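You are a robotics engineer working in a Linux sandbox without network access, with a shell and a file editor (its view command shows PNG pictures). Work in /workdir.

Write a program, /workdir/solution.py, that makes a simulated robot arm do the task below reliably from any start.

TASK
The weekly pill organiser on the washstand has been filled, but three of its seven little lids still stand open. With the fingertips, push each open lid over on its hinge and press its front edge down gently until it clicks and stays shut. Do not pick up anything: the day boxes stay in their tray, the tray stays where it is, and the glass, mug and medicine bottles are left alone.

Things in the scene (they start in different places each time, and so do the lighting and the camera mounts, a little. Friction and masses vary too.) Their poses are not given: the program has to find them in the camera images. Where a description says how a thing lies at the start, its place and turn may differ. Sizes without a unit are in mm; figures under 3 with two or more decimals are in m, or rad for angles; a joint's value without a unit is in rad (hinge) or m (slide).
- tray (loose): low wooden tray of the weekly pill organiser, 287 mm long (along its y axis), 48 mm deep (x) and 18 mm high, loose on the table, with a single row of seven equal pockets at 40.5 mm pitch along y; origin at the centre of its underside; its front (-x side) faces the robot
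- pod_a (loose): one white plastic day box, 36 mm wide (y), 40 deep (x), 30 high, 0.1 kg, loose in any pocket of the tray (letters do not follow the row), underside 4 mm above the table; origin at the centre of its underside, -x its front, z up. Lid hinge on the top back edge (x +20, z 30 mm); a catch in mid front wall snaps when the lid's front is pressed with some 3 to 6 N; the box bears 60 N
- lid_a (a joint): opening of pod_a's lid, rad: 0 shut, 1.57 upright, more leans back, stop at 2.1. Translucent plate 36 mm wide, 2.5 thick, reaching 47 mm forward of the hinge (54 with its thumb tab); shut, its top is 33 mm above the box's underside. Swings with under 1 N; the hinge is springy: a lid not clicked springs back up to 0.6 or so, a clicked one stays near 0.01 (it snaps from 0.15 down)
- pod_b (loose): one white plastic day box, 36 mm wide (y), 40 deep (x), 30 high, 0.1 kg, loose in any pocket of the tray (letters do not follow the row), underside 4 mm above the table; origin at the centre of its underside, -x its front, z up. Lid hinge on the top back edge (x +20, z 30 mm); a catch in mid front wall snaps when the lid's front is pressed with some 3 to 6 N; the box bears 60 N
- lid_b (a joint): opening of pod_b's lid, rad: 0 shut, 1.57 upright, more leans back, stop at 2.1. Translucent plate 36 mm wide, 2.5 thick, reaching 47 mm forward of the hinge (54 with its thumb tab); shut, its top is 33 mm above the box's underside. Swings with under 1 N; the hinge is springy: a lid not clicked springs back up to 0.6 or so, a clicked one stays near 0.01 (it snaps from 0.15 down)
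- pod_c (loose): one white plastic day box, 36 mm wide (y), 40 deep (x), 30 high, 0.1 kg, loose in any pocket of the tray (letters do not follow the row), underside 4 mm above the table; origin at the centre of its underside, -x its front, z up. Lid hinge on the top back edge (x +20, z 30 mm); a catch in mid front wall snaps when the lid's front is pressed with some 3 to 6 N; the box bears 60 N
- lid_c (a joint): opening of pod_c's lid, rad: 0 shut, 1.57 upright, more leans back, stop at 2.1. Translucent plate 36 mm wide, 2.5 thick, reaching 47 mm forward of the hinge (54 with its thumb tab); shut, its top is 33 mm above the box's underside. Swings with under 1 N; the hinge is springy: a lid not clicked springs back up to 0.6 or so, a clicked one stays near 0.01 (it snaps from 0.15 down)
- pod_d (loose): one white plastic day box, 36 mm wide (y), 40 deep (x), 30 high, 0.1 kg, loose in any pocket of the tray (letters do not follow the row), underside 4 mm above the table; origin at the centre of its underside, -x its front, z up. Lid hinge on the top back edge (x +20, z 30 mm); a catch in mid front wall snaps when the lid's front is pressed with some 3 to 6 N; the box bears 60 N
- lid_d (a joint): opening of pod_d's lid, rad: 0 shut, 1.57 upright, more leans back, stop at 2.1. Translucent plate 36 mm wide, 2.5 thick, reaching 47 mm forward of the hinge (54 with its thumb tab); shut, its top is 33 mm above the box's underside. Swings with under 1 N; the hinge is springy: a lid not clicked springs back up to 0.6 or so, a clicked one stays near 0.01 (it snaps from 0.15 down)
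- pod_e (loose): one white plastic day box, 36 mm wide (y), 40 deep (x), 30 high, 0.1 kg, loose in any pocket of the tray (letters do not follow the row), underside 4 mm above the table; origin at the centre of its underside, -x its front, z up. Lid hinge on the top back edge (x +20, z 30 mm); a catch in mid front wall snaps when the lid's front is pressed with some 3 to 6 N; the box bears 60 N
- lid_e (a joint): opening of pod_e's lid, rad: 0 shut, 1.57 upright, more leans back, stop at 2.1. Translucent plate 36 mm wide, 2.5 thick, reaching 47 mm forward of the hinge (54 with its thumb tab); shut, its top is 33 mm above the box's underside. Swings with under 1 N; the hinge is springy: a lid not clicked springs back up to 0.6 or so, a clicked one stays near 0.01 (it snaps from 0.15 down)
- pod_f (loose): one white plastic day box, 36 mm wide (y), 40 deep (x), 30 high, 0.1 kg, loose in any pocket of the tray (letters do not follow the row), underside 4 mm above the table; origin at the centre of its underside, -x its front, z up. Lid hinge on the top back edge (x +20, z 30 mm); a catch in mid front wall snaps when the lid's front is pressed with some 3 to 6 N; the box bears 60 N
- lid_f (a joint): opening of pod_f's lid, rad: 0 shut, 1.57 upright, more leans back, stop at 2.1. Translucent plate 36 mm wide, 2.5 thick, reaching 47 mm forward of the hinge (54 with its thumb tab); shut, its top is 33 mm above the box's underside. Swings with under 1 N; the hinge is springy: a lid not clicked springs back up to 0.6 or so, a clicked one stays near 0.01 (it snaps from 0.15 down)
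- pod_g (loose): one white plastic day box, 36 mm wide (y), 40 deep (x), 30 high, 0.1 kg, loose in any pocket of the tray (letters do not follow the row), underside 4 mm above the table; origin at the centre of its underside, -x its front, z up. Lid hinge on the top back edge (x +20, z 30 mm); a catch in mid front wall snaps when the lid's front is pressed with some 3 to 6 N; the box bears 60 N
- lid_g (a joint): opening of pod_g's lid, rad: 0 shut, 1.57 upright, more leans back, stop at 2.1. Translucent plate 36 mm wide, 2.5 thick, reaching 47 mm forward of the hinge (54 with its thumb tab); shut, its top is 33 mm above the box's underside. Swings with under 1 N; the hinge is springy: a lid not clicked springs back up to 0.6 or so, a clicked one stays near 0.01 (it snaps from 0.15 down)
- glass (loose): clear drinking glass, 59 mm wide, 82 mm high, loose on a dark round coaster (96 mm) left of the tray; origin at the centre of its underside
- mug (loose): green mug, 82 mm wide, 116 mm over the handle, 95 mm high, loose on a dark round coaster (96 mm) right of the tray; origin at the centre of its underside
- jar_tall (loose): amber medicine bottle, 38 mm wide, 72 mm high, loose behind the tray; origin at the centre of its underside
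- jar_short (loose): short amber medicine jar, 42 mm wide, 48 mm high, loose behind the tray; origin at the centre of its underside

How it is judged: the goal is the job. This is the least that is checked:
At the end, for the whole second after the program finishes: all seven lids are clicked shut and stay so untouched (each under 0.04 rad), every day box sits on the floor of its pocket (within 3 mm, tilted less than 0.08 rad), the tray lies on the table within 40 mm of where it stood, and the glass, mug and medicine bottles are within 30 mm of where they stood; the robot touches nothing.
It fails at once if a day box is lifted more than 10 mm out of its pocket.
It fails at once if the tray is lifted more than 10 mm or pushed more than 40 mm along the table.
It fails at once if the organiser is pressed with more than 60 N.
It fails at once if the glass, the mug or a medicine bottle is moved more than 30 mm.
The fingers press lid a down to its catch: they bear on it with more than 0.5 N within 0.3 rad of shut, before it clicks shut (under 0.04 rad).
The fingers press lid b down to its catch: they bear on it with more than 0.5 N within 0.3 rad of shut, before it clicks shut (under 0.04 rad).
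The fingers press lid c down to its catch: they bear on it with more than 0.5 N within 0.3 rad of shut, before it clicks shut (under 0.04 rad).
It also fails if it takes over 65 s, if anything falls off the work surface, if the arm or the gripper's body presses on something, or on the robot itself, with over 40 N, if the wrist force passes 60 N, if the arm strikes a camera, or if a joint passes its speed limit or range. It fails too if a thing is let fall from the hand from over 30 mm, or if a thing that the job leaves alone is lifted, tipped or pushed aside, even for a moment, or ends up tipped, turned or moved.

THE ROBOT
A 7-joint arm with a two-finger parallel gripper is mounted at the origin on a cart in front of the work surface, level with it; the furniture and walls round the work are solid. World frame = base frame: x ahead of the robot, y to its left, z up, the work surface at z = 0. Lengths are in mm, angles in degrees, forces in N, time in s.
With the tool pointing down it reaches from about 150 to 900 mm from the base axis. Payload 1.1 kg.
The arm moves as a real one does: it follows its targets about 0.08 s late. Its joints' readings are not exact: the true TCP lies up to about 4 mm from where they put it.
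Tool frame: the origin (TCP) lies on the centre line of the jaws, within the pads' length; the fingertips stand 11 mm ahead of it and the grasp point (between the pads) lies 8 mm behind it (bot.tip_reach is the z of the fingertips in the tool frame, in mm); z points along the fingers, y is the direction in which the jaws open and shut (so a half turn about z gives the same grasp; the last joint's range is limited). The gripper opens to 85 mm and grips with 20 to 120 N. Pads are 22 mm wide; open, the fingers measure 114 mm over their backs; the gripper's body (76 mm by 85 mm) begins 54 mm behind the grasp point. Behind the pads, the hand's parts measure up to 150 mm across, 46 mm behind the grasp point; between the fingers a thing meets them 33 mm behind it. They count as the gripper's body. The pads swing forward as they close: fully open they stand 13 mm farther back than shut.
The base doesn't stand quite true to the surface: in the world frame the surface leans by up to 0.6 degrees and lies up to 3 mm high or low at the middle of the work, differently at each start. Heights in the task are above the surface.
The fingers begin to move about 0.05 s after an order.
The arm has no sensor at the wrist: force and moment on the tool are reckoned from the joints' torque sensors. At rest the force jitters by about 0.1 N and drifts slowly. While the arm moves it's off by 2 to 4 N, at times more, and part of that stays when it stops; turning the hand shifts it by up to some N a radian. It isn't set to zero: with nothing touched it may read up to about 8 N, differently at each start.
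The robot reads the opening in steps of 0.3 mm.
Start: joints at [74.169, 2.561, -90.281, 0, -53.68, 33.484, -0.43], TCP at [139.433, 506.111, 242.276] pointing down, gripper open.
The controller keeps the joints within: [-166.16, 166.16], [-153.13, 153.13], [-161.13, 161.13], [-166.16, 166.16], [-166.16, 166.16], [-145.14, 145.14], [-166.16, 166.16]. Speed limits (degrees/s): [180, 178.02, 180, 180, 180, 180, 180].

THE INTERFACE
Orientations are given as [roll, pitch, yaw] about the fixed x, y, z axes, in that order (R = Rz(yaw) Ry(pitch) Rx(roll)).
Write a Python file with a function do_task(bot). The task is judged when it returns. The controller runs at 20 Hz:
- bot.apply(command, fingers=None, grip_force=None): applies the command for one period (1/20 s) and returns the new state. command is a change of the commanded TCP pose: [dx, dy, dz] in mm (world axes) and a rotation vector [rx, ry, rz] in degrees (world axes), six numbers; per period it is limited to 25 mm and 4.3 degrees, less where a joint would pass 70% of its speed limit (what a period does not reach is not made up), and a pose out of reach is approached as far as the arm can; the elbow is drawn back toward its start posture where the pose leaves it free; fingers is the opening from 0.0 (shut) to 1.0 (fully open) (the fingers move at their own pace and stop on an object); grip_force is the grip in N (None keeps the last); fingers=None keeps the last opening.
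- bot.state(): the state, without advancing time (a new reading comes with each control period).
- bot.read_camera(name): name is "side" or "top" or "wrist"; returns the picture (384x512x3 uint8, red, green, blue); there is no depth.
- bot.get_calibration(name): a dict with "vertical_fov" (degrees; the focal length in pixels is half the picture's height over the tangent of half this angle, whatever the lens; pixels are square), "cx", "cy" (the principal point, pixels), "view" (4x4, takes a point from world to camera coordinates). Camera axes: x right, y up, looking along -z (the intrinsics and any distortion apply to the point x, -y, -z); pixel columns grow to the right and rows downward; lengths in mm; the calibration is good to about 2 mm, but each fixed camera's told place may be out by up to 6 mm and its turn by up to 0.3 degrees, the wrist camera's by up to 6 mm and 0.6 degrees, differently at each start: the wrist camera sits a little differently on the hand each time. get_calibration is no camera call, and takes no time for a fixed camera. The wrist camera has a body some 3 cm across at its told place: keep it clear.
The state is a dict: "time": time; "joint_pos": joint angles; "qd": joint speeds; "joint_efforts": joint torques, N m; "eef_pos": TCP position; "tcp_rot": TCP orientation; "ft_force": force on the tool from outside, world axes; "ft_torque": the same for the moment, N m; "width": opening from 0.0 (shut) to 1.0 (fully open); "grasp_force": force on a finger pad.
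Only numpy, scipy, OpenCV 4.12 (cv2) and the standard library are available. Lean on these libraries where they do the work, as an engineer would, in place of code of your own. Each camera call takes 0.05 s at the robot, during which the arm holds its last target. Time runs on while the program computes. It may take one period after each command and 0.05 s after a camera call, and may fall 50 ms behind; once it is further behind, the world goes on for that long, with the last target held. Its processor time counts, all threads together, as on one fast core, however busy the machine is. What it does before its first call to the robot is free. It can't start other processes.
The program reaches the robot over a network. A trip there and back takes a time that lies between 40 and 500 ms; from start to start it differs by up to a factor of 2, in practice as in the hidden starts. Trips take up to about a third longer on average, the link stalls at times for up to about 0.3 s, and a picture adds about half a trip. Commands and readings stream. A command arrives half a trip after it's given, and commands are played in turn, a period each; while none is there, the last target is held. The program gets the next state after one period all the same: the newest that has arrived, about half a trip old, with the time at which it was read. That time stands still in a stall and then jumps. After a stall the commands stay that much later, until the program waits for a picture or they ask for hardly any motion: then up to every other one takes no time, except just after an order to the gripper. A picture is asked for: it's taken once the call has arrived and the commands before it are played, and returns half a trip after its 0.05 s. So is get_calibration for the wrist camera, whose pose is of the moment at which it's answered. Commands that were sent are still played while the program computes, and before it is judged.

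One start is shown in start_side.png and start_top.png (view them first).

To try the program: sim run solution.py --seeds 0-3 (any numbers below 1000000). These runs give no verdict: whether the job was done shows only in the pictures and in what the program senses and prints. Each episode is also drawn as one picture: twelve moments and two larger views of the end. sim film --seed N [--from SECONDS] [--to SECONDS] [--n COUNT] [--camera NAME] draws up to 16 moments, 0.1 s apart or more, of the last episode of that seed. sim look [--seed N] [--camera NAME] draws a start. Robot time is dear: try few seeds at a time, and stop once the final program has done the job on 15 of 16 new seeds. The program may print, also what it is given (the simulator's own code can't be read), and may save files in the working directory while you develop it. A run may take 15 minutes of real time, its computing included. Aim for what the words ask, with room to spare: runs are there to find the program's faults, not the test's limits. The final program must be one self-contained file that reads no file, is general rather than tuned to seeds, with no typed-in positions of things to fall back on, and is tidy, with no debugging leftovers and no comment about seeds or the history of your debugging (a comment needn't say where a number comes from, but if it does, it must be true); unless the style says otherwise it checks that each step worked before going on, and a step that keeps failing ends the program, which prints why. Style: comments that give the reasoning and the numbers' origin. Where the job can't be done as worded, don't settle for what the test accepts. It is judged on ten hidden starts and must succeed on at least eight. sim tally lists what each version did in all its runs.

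View /workdir/start_side.png

View /workdir/start_top.png

```bash
cd /workdir; ls -la; sim --help; sim run --help; sim look --help; sim film --help; nproc
```

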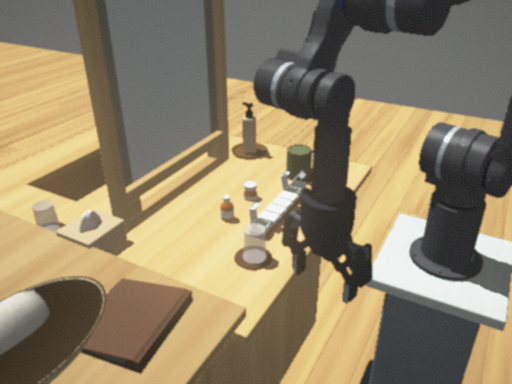

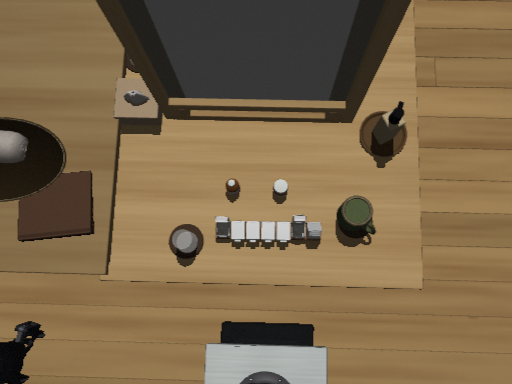

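```text
total 528
drwxr-xr-x  3 agent agent   4096 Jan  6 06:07 .
drwxr-xr-x 23 root  root    4096 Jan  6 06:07 ..
drwxr-xr-x  2 agent agent   4096 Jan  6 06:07 pics
-rw-r--r--  1 agent agent 303524 Jan  1  1970 start_side.png
-rw-r--r--  1 agent agent 218751 Jan  1  1970 start_top.png
usage: sim [-h] {run,look,film,tally} ...

positional arguments:
  {run,look,film,tally}

options:
  -h, --help            show this help message and exit
usage: sim run [-h] [--seeds SEEDS] [--film] program

positional arguments:
  program

options:
  -h, --help     show this help message and exit
  --seeds SEEDS
  --film
usage: sim look [-h] [--seed SEED] [--camera CAMERA]

options:
  -h, --help       show this help message and exit
  --seed SEED
  --camera CAMERA
usage: sim film [-h] [--seed SEED] [--from START] [--to STOP] [--n N]
                [--camera CAMERA]

options:
  -h, --help       show this help message and exit
  --seed SEED
  --from START
  --to STOP
  --n N
  --camera CAMERA
4
```

```bash
cd /workdir; for s in 1 2 3 4; do sim look --seed $s --camera top; done; sim look --seed 1 --camera wrist; ls pics; python3 -c "import cv2,scipy;print(cv2.__version__,scipy.__version__)"; python3 -c "import matplotlib"
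```

```text
picture: /workdir/pics/look_1.png
picture: /workdir/pics/look_2.png
picture: /workdir/pics/look_3.png
picture: /workdir/pics/look_4.png
picture: /workdir/pics/look_5.png
look_1.png
look_2.png
look_3.png
look_4.png
look_5.png
4.12.0 1.16.1
Traceback (most recent call last):
  File "<string>", line 1, in <module>
    import matplotlib
ModuleNotFoundError: No module named 'matplotlib'
```

```bash
cd /workdir; python3 -c "
import cv2,numpy as np
I=[cv2.imread(f'pics/look_{i}.png') for i in range(1,6)]
print([i.shape for i in I])
cv2.imwrite('m.png',np.vstack([np.hstack(I[:2]),np.hstack(I[2:4])]))"
```

View /workdir/m.png

View /workdir/pics/look_5.png

```text
[(384, 512, 3), (384, 512, 3), (384, 512, 3), (384, 512, 3), (384, 512, 3)]
```

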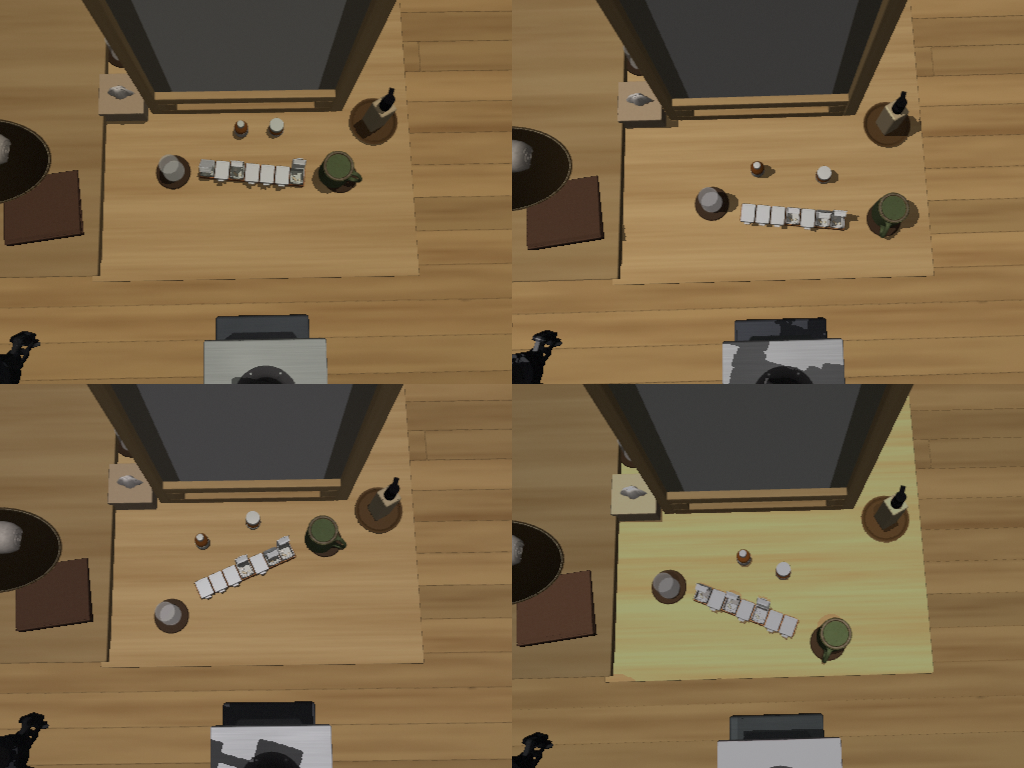

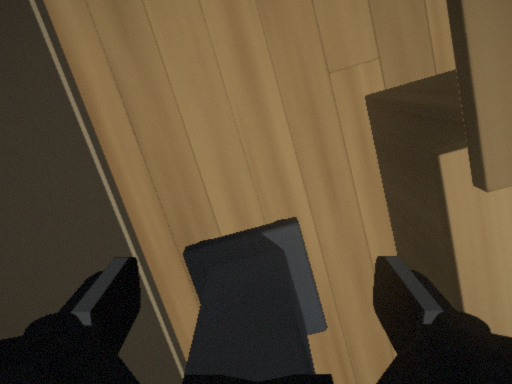

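```bash
cd /workdir; mkdir -p d; cat > p0.py <<'E'
import numpy as np, cv2
def do_task(bot):
    np.set_printoptions(precision=3,suppress=True)
    print(bot.state(), bot.tip_reach, [a for a in dir(bot) if a[0]!='_'])
    for n in ('top','side','wrist'):
        print(n,bot.get_calibration(n), bot.state()['time'])
    for n in ('top','side','wrist'):
        bot.read_camera(n); print(bot.state()['time'])
    for i in range(5): print(bot.apply([0]*6)['time'])
E
sim run p0.py --seeds 1
python3 -c "
import cv2,numpy as np
I=[cv2.resize(cv2.imread(f'pics/look_{i}.png')[110:260,150:390],None,fx=3,fy=3,interpolation=cv2.INTER_CUBIC) for i in range(1,5)]
cv2.imwrite('m.png',np.vstack([np.hstack(I[:2]),np.hstack(I[2:4])]))"
```

View /workdir/m.png

```text
seed 1: ran (2.07 s)
  peaks (forces smoothed over 0.04 s; joint_speed as a share of its limit): {'wrist_N': 0.02, 'joint_speed': 0.0}
  printed:
    {'time': 0.0, 'joint_pos': array([ 74.17 ,   2.59 , -90.329,   0.004, -53.682,  33.484,  -0.43 ]), 'qd': array([-0.063, -0.003,  0.038,  0.093,  0.085,  0.037,  0.001]), 'joint_efforts': array([ -0.005, -29.171,  22.569,  -0.577,   2.423,  -0.466,  -0.039]), 'eef_pos': array([139.295, 505.747, 241.586]), 'tcp_rot': array([-179.995,    0.085,   74.599]), 'ft_force': array([-0.489, -2.809, -0.506]), 'ft_torque': array([-0.107,  0.03 , -0.089]), 'grasp_force': 0.0, 'width': 0.9983606557377049} 11.0 ['IKError', 'apply', 'get_calibration', 'read_camera', 'state', 'tip_reach']
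    top {'vertical_fov': 41.56238973202361, 'cx': 259.9684737980466, 'cy': 193.57001587508006, 'view': array([[   -0.019,    -1.   ,     0.004,    22.058],
           [    0.987,    -0.018,     0.162,  -523.817],
           [   -0.161,     0.007,     0.987, -1294.547],
           [    0.   ,     0.   ,     0.   ,     1.   ]])} 0.0
    side {'vertical_fov': 44.84359005341328, 'cx': 255.7726207290774, 'cy': 186.6526338029115, 'view': array([[   -0.886,    -0.465,     0.001,   468.395],
           [    0.233,    -0.443,     0.866,  -164.577],
           [   -0.402,     0.767,     0.501, -1151.894],
           [    0.   ,     0.   ,     0.   ,     1.   ]])} 0.0
    wrist {'vertical_fov': 52.37528308551053, 'cx': 255.2937691978191, 'cy': 188.42952368378516, 'view': array([[   0.964,   -0.266,   -0.001,    4.828],
           [   0.256,    0.929,   -0.268, -470.071],
           [   0.072,    0.258,    0.964, -517.595],
           [   0.   ,    0.   ,    0.   ,    1.   ]])} 0.0333
    0.175
    0.3167
    0.4667
    0.5083
    0.5667
    0.6083
    0.6583
    0.7083
seed 1 drawn, picture: /workdir/pics/film_1_1.png
1 run
```

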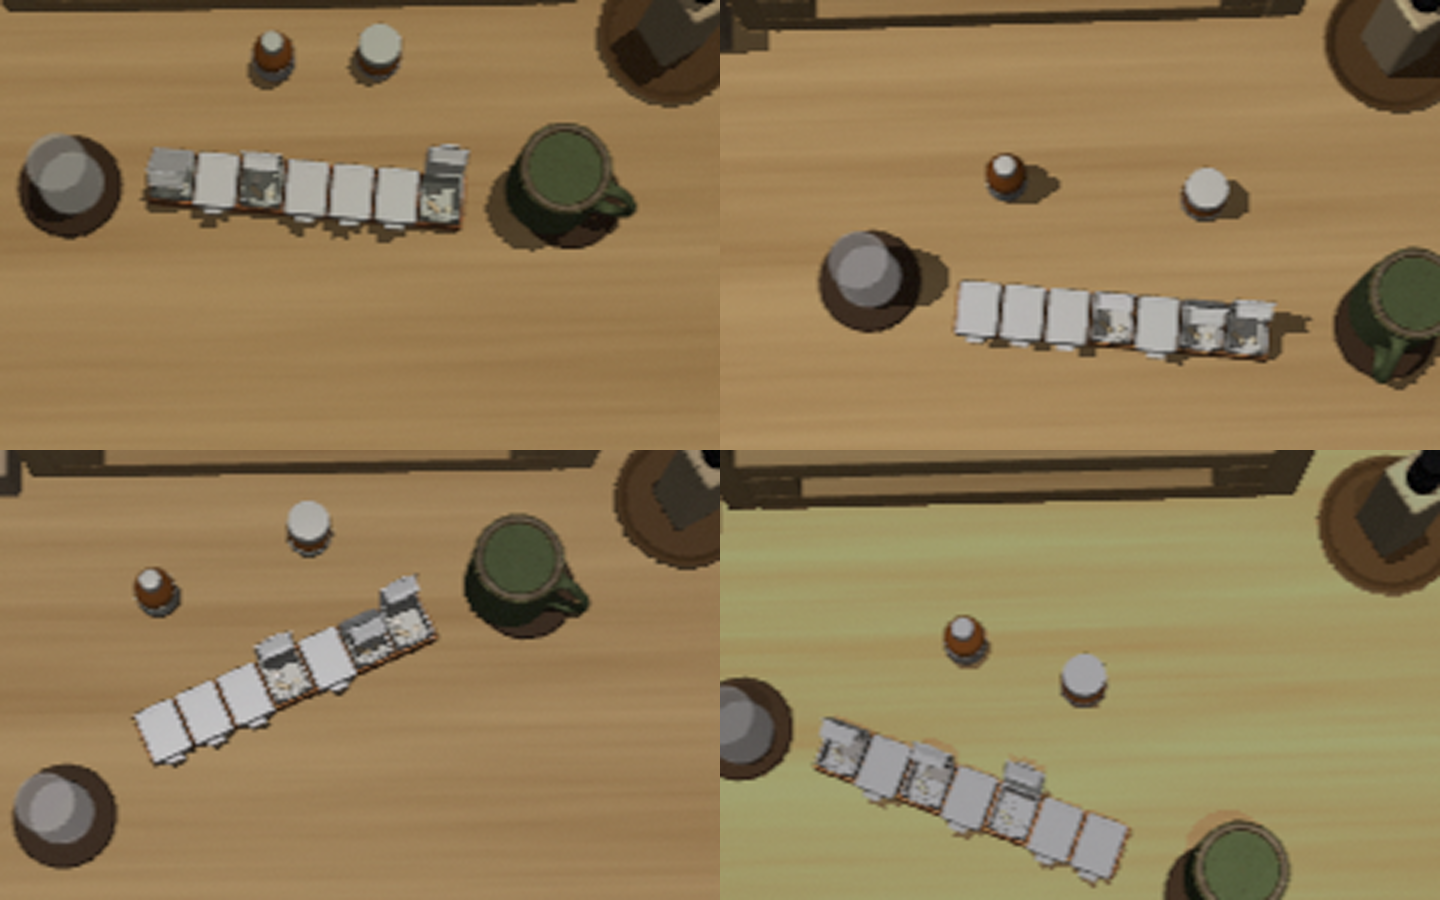

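```bash
cd /workdir; for s in $(seq 5 28); do f=$(sim look --seed $s --camera top | awk '{print $2}'); cp $f d/look$s.png; done
python3 -c "
import cv2,numpy as np
I=[cv2.resize(cv2.imread(f'd/look{i}.png')[80:290,120:420],None,fx=1.4,fy=1.4,interpolation=cv2.INTER_CUBIC) for i in range(5,29)]
cv2.imwrite('m.png',np.vstack([np.hstack(I[k:k+4]) for k in range(0,24,4)]))"
```

View /workdir/m.png

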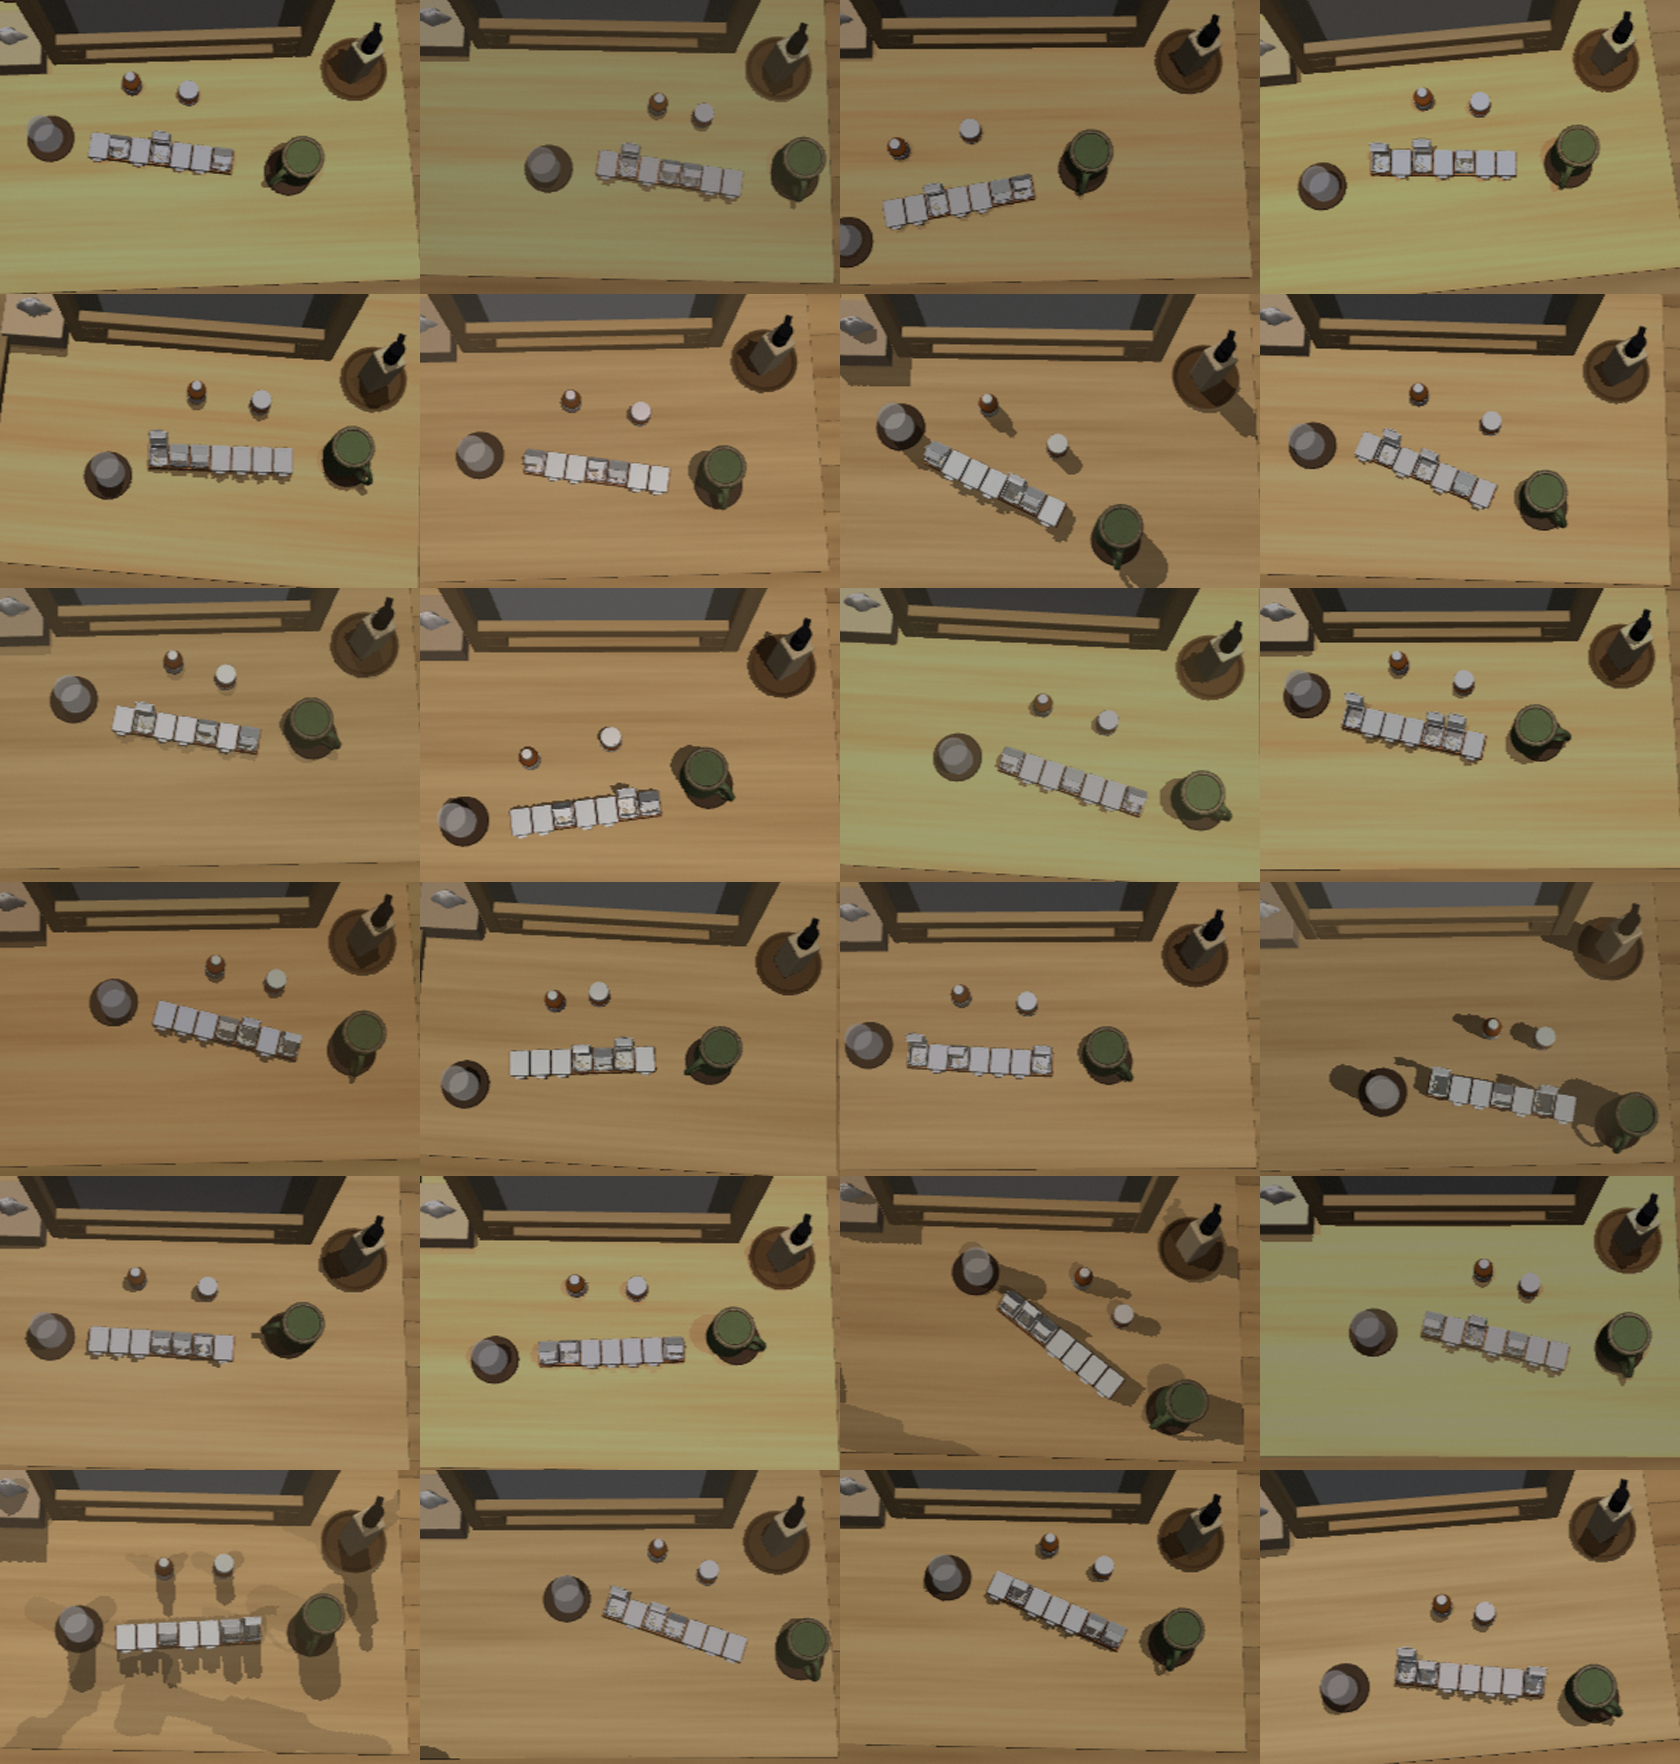

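```bash
cd /workdir; f=$(sim look --seed 1 --camera side | awk '{print $2}'); python3 -c "
import cv2,numpy as np
a=cv2.resize(cv2.imread('$f'),None,fx=2,fy=2,interpolation=cv2.INTER_CUBIC);b=cv2.resize(cv2.imread('pics/look_1.png'),None,fx=2,fy=2,interpolation=cv2.INTER_CUBIC)
cv2.imwrite('m.png',np.vstack([a,b]))"
```

View /workdir/m.png

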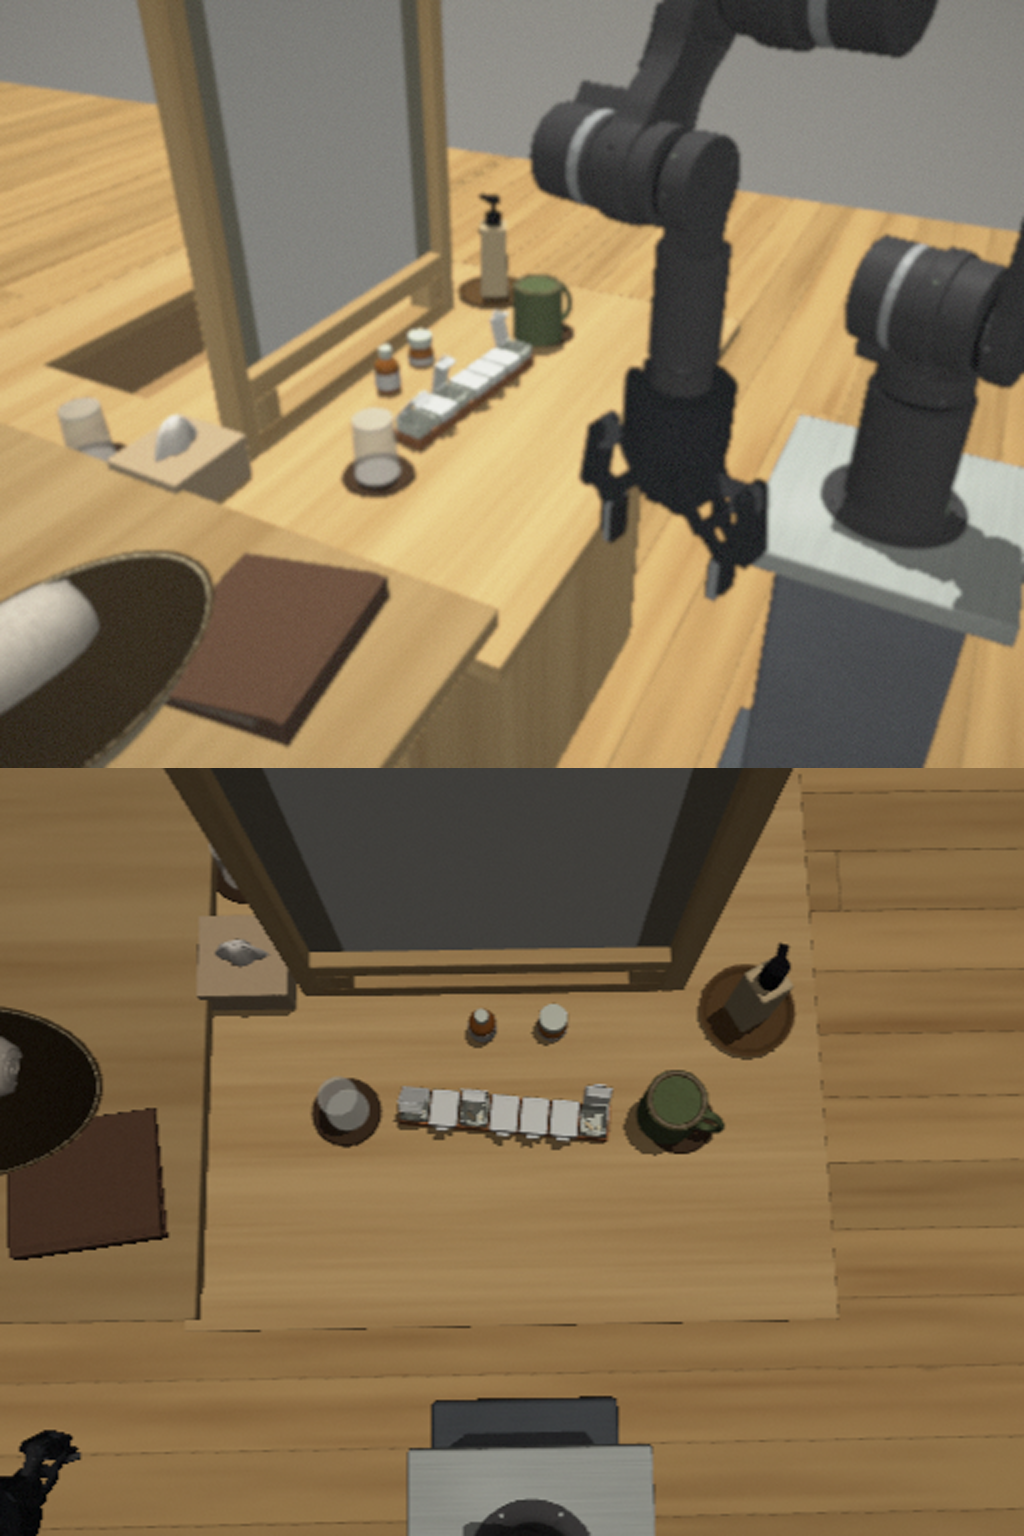

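```bash
cd /workdir; cat > base.py <<'E'
import numpy as np, cv2, pickle
from scipy.spatial.transform import Rotation as Rot
DT=0.05
def project(cal, pts):
    c = pts @ cal["view"][:3,:3].T + cal["view"][:3,3]
    f = 192/np.tan(np.radians(cal["vertical_fov"])/2)
    return np.stack([cal["cx"]+f*c[...,0]/-c[...,2], cal["cy"]-f*c[...,1]/-c[...,2]],-1)
def place(pose, u, v, z):
    x,y,a=pose
    u,v,z=np.broadcast_arrays(u,v,z)
    return np.stack([x+u*np.cos(a)-v*np.sin(a), y+u*np.sin(a)+v*np.cos(a), z],-1).astype(float)
def sample(img,cal,pts):
    return cv2.remap(img,project(cal,pts).astype(np.float32),None,cv2.INTER_LINEAR)
def coarse(img,cal):
    xs,ys=np.arange(250,800,2.),np.arange(-400,400,2.)
    o=sample(img,cal,place((0,0,0),xs[:,None],ys[None],35)).astype(np.float32)
    w=np.clip((o.min(2)/(o.max(2)+1)-0.65)/0.15,0,1)*(o.max(2)>60)
    w=w.astype(np.float32)
    g=np.arange(-90,91)*2.
    best=(-9,)
    for a in np.radians(np.arange(-60,61,2)):
        u=np.abs(g[:,None]*np.cos(a)+g[None]*np.sin(a)); v=np.abs(-g[:,None]*np.sin(a)+g[None]*np.cos(a))
        i=(u<23)&(v<140); r=(u<40)&(v<157)&~i
        s=cv2.filter2D(w,-1,(i/i.sum()-r/r.sum()).astype(np.float32),borderType=cv2.BORDER_CONSTANT)
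        _,m,_,(c,rr)=cv2.minMaxLoc(s)
        if m>best[0]: best=(m,xs[rr],ys[c],a)
    return best
def down(yaw): return Rot.from_euler('xyz',[np.pi,0,yaw])
class Arm:
    def __init__(s,bot):
        s.bot=bot; s.st=bot.state(); s.log=[]; s.sync()
    def sync(s):
        s.p=np.array(s.st['eef_pos']); s.R=Rot.from_euler('xyz',s.st['tcp_rot'],degrees=True)
    def step(s,p,R=None,fingers=None):
        R=s.R if R is None else R
        s.st=s.bot.apply(np.r_[p-s.p,(R*s.R.inv()).as_rotvec(degrees=True)],fingers=fingers)
        s.p=np.array(p);s.R=R
        s.log.append(np.r_[s.st['time'],s.p,s.st['eef_pos'],s.st['ft_force'],s.st['width']])
    def move(s,p,yaw=None,v=250,fingers=None):
        p0,R0=s.p,s.R
        rv=np.zeros(3) if yaw is None else (down(yaw)*R0.inv()).as_rotvec()
        n=int(np.ceil(max(1.5*np.linalg.norm(p-p0)/v,1.5*np.linalg.norm(rv)/1.4,0.3)/DT))
        for t in np.arange(1,n+1)/n:
            k=t*t*(3-2*t)
            s.step(p0+k*(p-p0),Rot.from_rotvec(k*rv)*R0,fingers)
    def hold(s,n,fingers=None):
        for _ in range(n): s.step(s.p,fingers=fingers)
E
cat base.py > p1.py; cat >> p1.py <<'E'
def do_task(bot):
    np.set_printoptions(precision=2,suppress=True)
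    A=Arm(bot); D={}
    cal=bot.get_calibration('top'); img=bot.read_camera('top'); D['top']=(img,cal)
    m,*pose=coarse(img,cal); print(m,pose); D['pose']=pose
    for k,(dy,h) in enumerate([(np.pi/2,230),(0,180),(-np.pi/2,230)]):
        yaw=pose[2]+dy
        off=67 if dy==0 else 40
        A.move(np.array([pose[0]-off*np.cos(yaw),pose[1]-off*np.sin(yaw),h]),yaw); A.hold(8)
        i=bot.read_camera('wrist'); c=bot.get_calibration('wrist'); st=bot.state()
        D[k]=(i,c,st)
        R=Rot.from_euler('xyz',st['tcp_rot'],degrees=True)
        print(st['time'],A.p,st['eef_pos'],st['tcp_rot'],np.degrees(yaw),st['joint_pos'],R.inv().apply(np.linalg.inv(c['view'])[:3,3]-st['eef_pos']))
    D['log']=np.array(A.log)
    pickle.dump(D,open('d/v_%d_%d.pkl'%(pose[0],pose[1]),'wb'))
E
sim run p1.py --seeds 1; sim run p1.py --seeds 15;sim run p1.py --seeds 23; ls d/*.pkl
cat > show.py <<'E'
import pickle,glob,cv2,numpy as np
R=[np.hstack([pickle.load(open(f,'rb'))[k][0] for k in range(3)]) for f in sorted(glob.glob('d/v_*.pkl'))]
cv2.imwrite('m.png',np.vstack(R)[...,::-1])
E
python3 show.py
```

View /workdir/m.png

```text
seed 1: ran (11.06 s, 0.29 s of it while the program computed)
  peaks (forces smoothed over 0.04 s; joint_speed as a share of its limit): {'wrist_N': 0.4, 'joint_speed': 0.45}
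  printed:
    0.7717784643173218 [np.float64(586.0), np.float64(34.0), np.float64(-0.10471975511965978)]
    5.1083 [581.82  -5.78 230.  ] [581.89  -5.35 230.65] [-179.99   -0.08   84.01] 84.0 [ -0.97  10.43 -83.43   0.08 -50.87  35.27 -84.98] [  66.69   -4.36 -131.4 ]
    7.4167 [519.37  41.   180.  ] [519.67  41.99 180.78] [-179.91   -0.07   -6.02] -6.000000000000001 [  4.13   4.22 -95.93   0.08 -51.17  28.61  10.14] [  66.69   -4.36 -131.4 ]
    9.725 [590.18  73.78 230.  ] [590.12  74.15 230.61] [179.99  -0.08 -96.  ] -96.0 [  6.84  12.15 -81.52  -0.08 -50.38  35.97 102.84] [  66.69   -4.36 -131.4 ]
seed 1 drawn, picture: /workdir/pics/film_2_1.png
1 run
seed 15: ran (11.37 s, 0.18 s of it while the program computed)
  peaks (forces smoothed over 0.04 s; joint_speed as a share of its limit): {'wrist_N': 0.47, 'joint_speed': 0.45}
  printed:
    0.7964355945587158 [np.float64(486.0), np.float64(-46.0), np.float64(-0.2792526803190927)]
    5.175 [474.97 -84.45 230.  ] [475.06 -84.03 230.63] [-180.     -0.08   74.01] 74.0 [-10.56  -2.83 -96.8    0.08 -55.07  30.96 -84.58] [  66.69   -4.37 -131.39]
    7.6 [421.6  -27.53 180.  ] [421.9  -26.63 180.76] [-179.92   -0.07  -16.01] -16.0 [  -4.2    -9.31 -108.45    0.06  -55.5    25.28   11.8 ] [  66.69   -4.38 -131.4 ]
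    10.025 [497.03  -7.55 230.  ] [497.03  -7.24 230.6 ] [ 179.99   -0.09 -106.  ] -106.0 [ -1.22  -0.83 -94.94  -0.09 -54.38  31.54 104.79] [  66.69   -4.35 -131.39]
seed 15 drawn, picture: /workdir/pics/film_3_15.png
1 run
seed 23: ran (11.37 s, 0.21 s of it while the program computed)
  peaks (forces smoothed over 0.04 s; joint_speed as a share of its limit): {'wrist_N': 0.48, 'joint_speed': 0.46}
  printed:
    0.8439774513244629 [np.float64(528.0), np.float64(-54.0), np.float64(-0.6632251157578453)]
    5.2167 [503.37 -85.52 230.  ] [503.45 -85.1  230.64] [-179.99   -0.07   52.01] 52.0 [-10.09   0.95 -93.24   0.07 -53.81  31.98 -62.1 ] [  66.69   -4.36 -131.4 ]
    7.6583 [475.2  -12.75 180.  ] [475.34 -12.16 180.74] [-179.98   -0.05  -38.01] -38.0 [  -1.93   -1.91 -101.93   -0.01  -53.05   26.89   36.08] [  66.69   -4.36 -131.4 ]
    10.0333 [552.63 -22.48 230.  ] [552.81 -22.08 230.63] [-179.99   -0.06 -128.  ] -128.0 [ -2.65   6.66 -87.48  -0.06 -52.    33.89 125.35] [  66.69   -4.36 -131.4 ]
seed 23 drawn, picture: /workdir/pics/film_4_23.png
1 run
d/v_486_-46.pkl
d/v_528_-54.pkl
d/v_586_34.pkl
```

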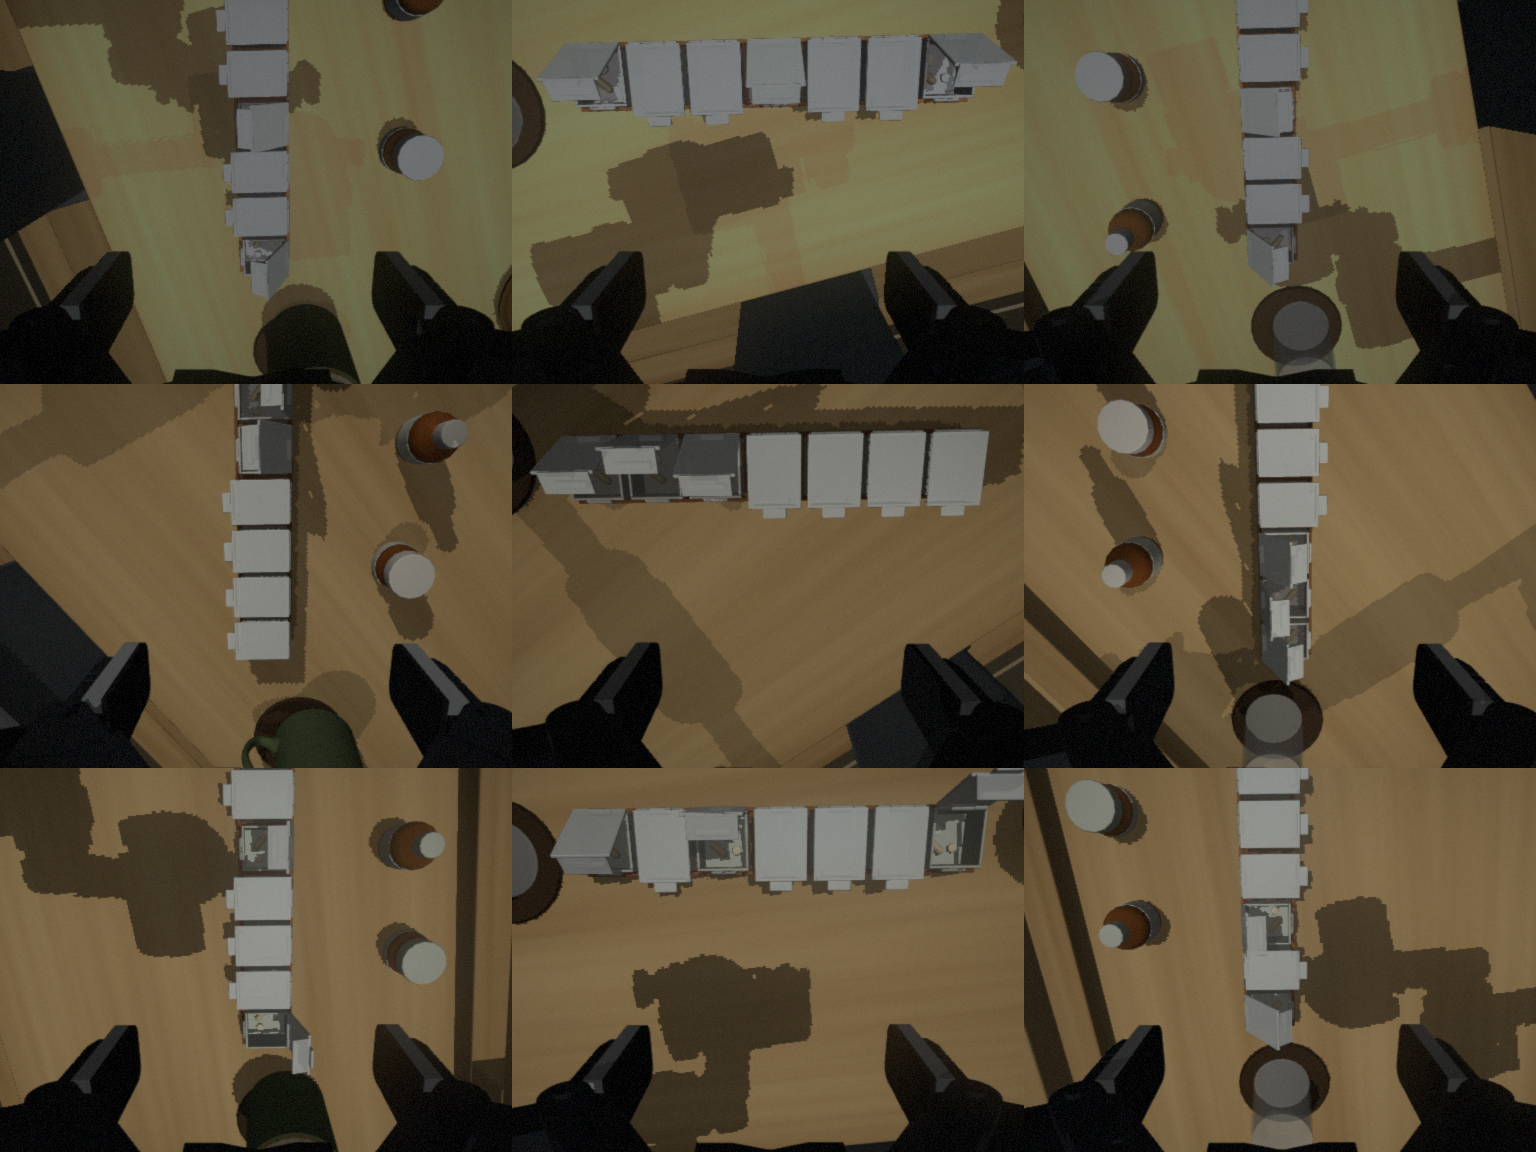

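```bash
cd /workdir; cat > show2.py <<'E'
from base import *
import glob
R=[]
for f in sorted(glob.glob('d/v_*.pkl')):
    D=pickle.load(open(f,'rb'))
    for k in range(3):
        u=np.arange(45,-50,-0.25);v=np.arange(170,-170,-0.25)
        o=sample(D[k][0],D[k][1],place(D['pose'],u[:,None],v[None],37))
        R.append(cv2.convertScaleAbs(o,alpha=1.6))
cv2.imwrite('m.png',np.vstack(R[:3]+R[6:8])[...,::-1])
E
python3 show2.py
```

View /workdir/m.png

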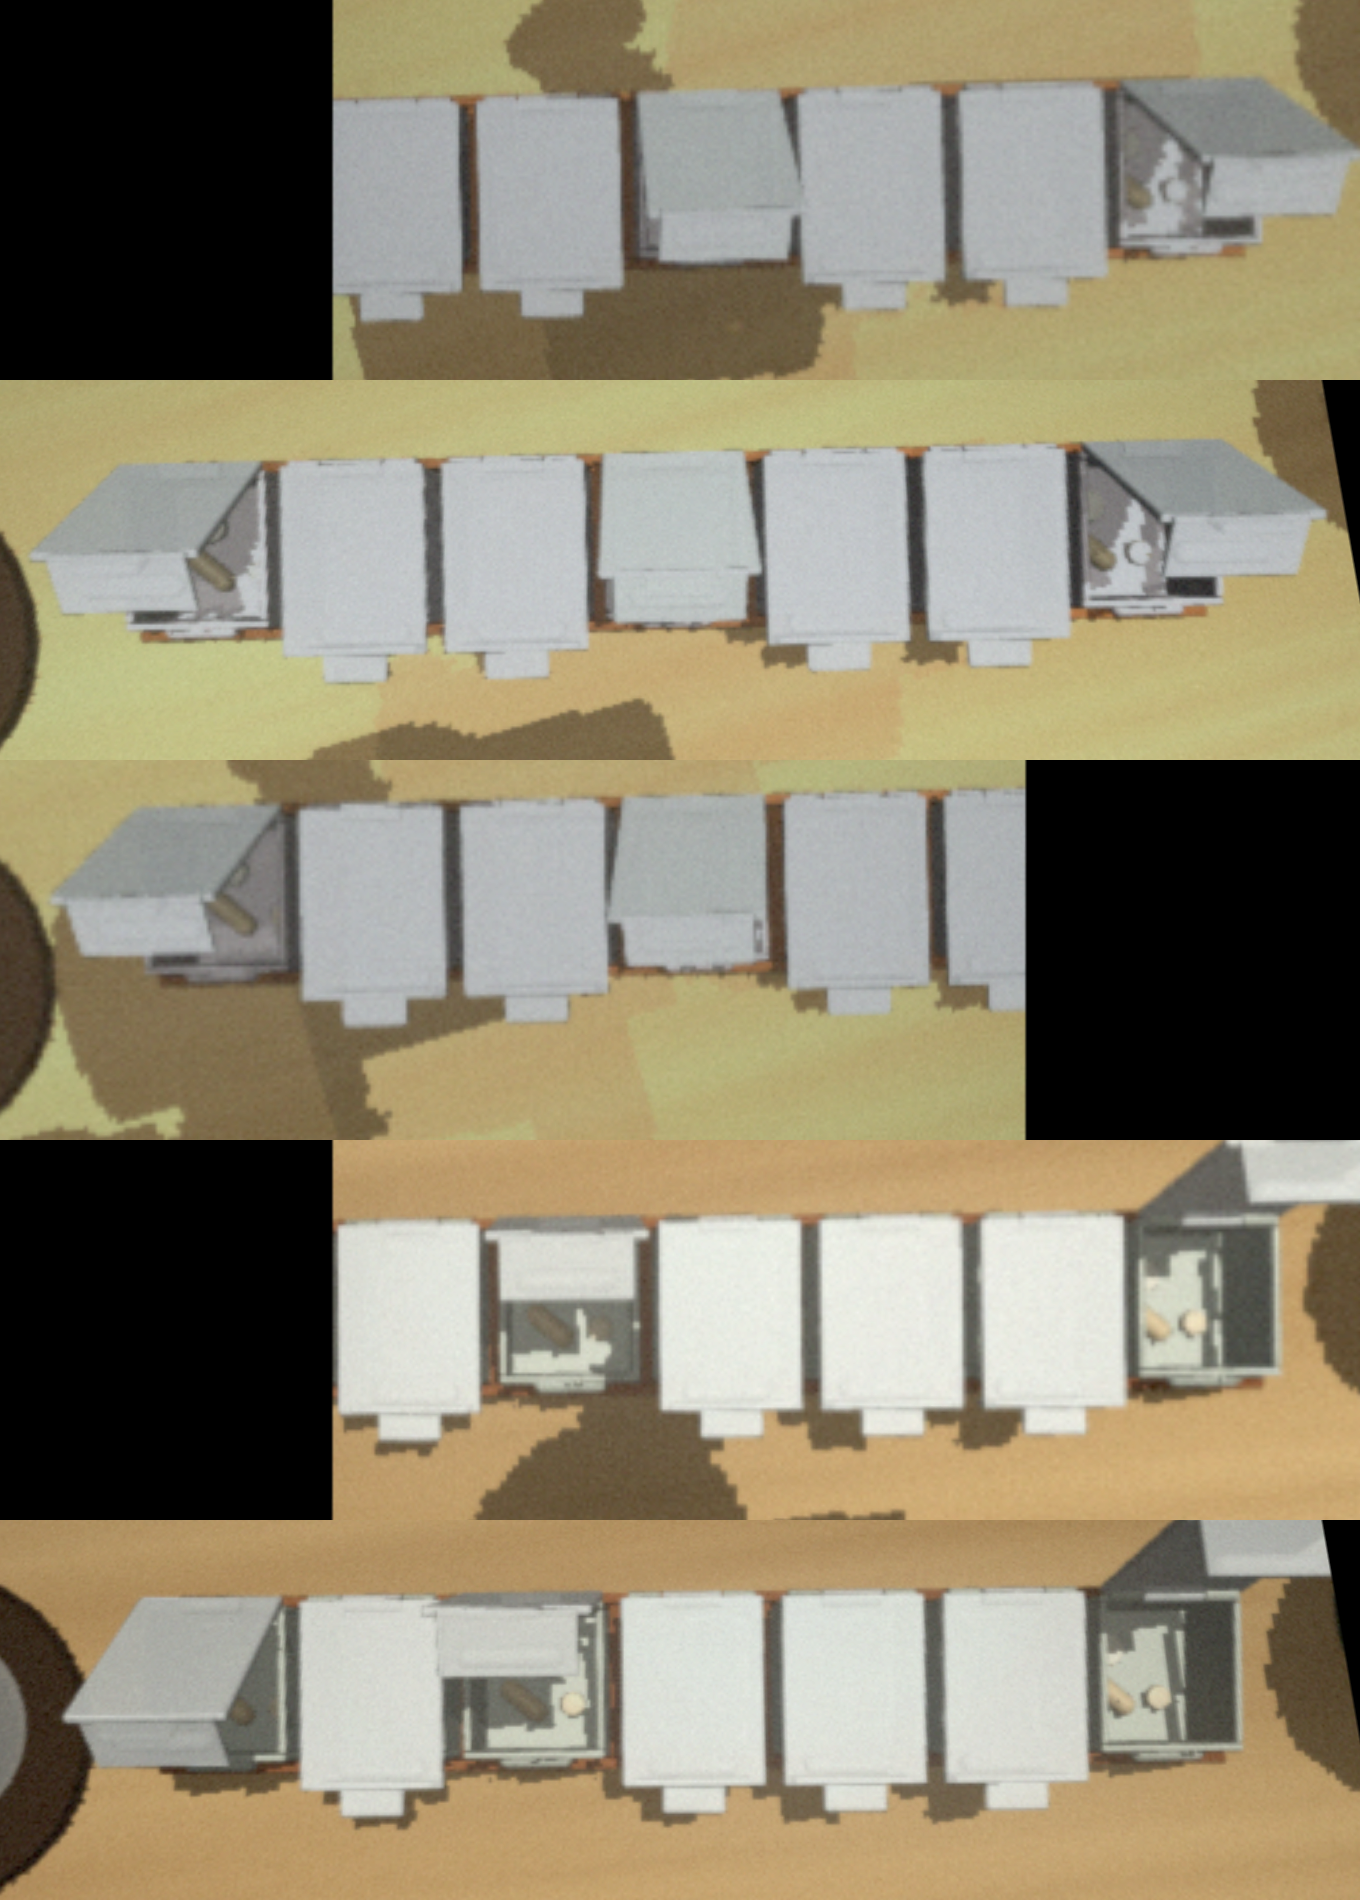

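```bash
cd /workdir; cat > fit.py <<'E'
from scipy import ndimage, optimize
PV=40.5*np.arange(-3,4)
def outline():
    f=[(-27,s*v,1,0) for s in(-1,1) for v in np.linspace(10,16,5)]
    s=[(u,s*18,0,-s) for s in(-1,1) for u in np.linspace(-24,16,5)]
    return np.array(f+s,float)
OUT=outline()
def edges(view,poses):
    img,cal=view
    poses=np.atleast_2d(poses); x,y,z,a=poses.T[:,:,None,None]
    b=[]
    for d in (1.3,-1.3):
        u=OUT[:,0]+d*OUT[:,2]; v=OUT[:,1]+d*OUT[:,3]+PV[:,None]
        P=np.stack(np.broadcast_arrays(x+u*np.cos(a)-v*np.sin(a),y+u*np.sin(a)+v*np.cos(a),z),-1)
        px=project(cal,P)
        b.append(ndimage.map_coordinates(img[...,2].astype(np.float32),[px[...,1],px[...,0]],order=1,cval=np.nan))
    return np.nan_to_num(np.tanh((b[0]-b[1])/(b[0]+1)/0.25))
def fit(view,g):
    x,y,z,a=g
    G=np.stack(np.meshgrid(x+np.arange(-18,19,2),y+np.arange(-18,19,2),z+np.array([-7,0,7]),a+np.radians([-3,-1.5,0,1.5,3])),-1).reshape(-1,4)
    sc=lambda p: np.sum(np.maximum(edges(view,p).mean(-1),0)**2,-1)
    p=G[np.argmax(sc(G))]
    r=optimize.minimize(lambda p:-sc(p)[0],p,method='Nelder-Mead',options=dict(initial_simplex=p+np.vstack([np.zeros(4),np.diag([1,1,3,0.01])]),xatol=0.05,fatol=1e-3))
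    return r.x,-r.fun
E
cat > t1.py <<'E'
exec(open('base.py').read());exec(open('fit.py').read())
import glob,time
np.set_printoptions(precision=2,suppress=True,linewidth=150)
for f in sorted(glob.glob('d/v_*.pkl')):
    D=pickle.load(open(f,'rb')); x,y,a=D['pose']; print(f); P=[]
    for k in range(3):
        t=time.time();p,s=fit(D[k][:2],(x,y,37,a)); e=edges(D[k][:2],p)[0];P.append(p)
        print(p[:3],round(np.degrees(p[3]),2),round(s,2),round(time.time()-t,2),e[:,:10].mean(1),e[:,10:].mean(1))
    P=np.array(P); c=P[:,0]+1j*P[:,1]
    print((c[0]+c[2])/2, (c[0]-1j*c[1])/(1-1j))
E
python3 t1.py
```

```text
d/v_486_-46.pkl
[484.02 -53.72  34.31] -14.93 3.31 0.46 [-0.05  0.94  0.94  0.11  0.98  0.84  0.  ] [0.39 0.97 0.91 0.51 0.99 0.49 0.  ]
[491.02 -46.03  33.97] -14.62 3.66 0.22 [-0.03  0.95  0.95 -0.19  0.89  0.84  0.03] [0.46 0.98 0.98 0.65 0.97 0.94 0.4 ]
[498.86 -52.83  34.55] -14.78 3.13 0.22 [ 0.    0.49  0.93 -0.12  0.95  0.97 -0.03] [0.   0.49 0.99 0.68 0.96 0.98 0.35]
(491.4440155586243-53.274319528759975j) (491.3688228430757-53.3714566160227j)
d/v_528_-54.pkl
[528.14 -55.84  43.82] -36.78 3.91 0.21 [0.96 0.96 0.96 0.93 0.04 0.02 0.  ] [0.97 0.98 0.98 0.99 0.69 0.32 0.  ]
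[527.42 -51.98  44.01] -37.45 3.81 0.21 [ 0.97  0.97  0.96  0.95 -0.14 -0.01 -0.31] [ 0.97  0.99  0.99  0.99  0.41  0.   -0.24]
[531.05 -49.87  42.06] -37.19 2.2 0.23 [ 0.    0.48  0.96  0.95  0.09  0.05 -0.04] [0.   0.49 0.99 0.99 0.41 0.22 0.16]
(529.5979665399926-52.85537120863419j) (529.7114993926687-53.549523976495095j)
d/v_586_34.pkl
[588.07  20.59  33.21] -5.48 4.11 0.22 [-0.17  0.96  0.99  0.98  0.11  0.98  0.  ] [0.61 0.98 0.98 0.98 0.85 0.98 0.  ]
[590.66  30.31  34.03] -5.49 3.93 0.23 [-0.04  0.96  0.99  0.97  0.12  0.98 -0.58] [0.71 0.98 0.98 0.99 0.71 0.77 0.32]
[600.04  27.45  35.86] -5.11 3.07 0.2 [ 0.    0.49  0.98  0.97  0.08  0.99 -0.52] [0.   0.49 0.99 0.99 0.5  0.82 0.18]
(594.0556260936379+24.01924423842345j) (594.2282366784398+24.155998182952487j)
```

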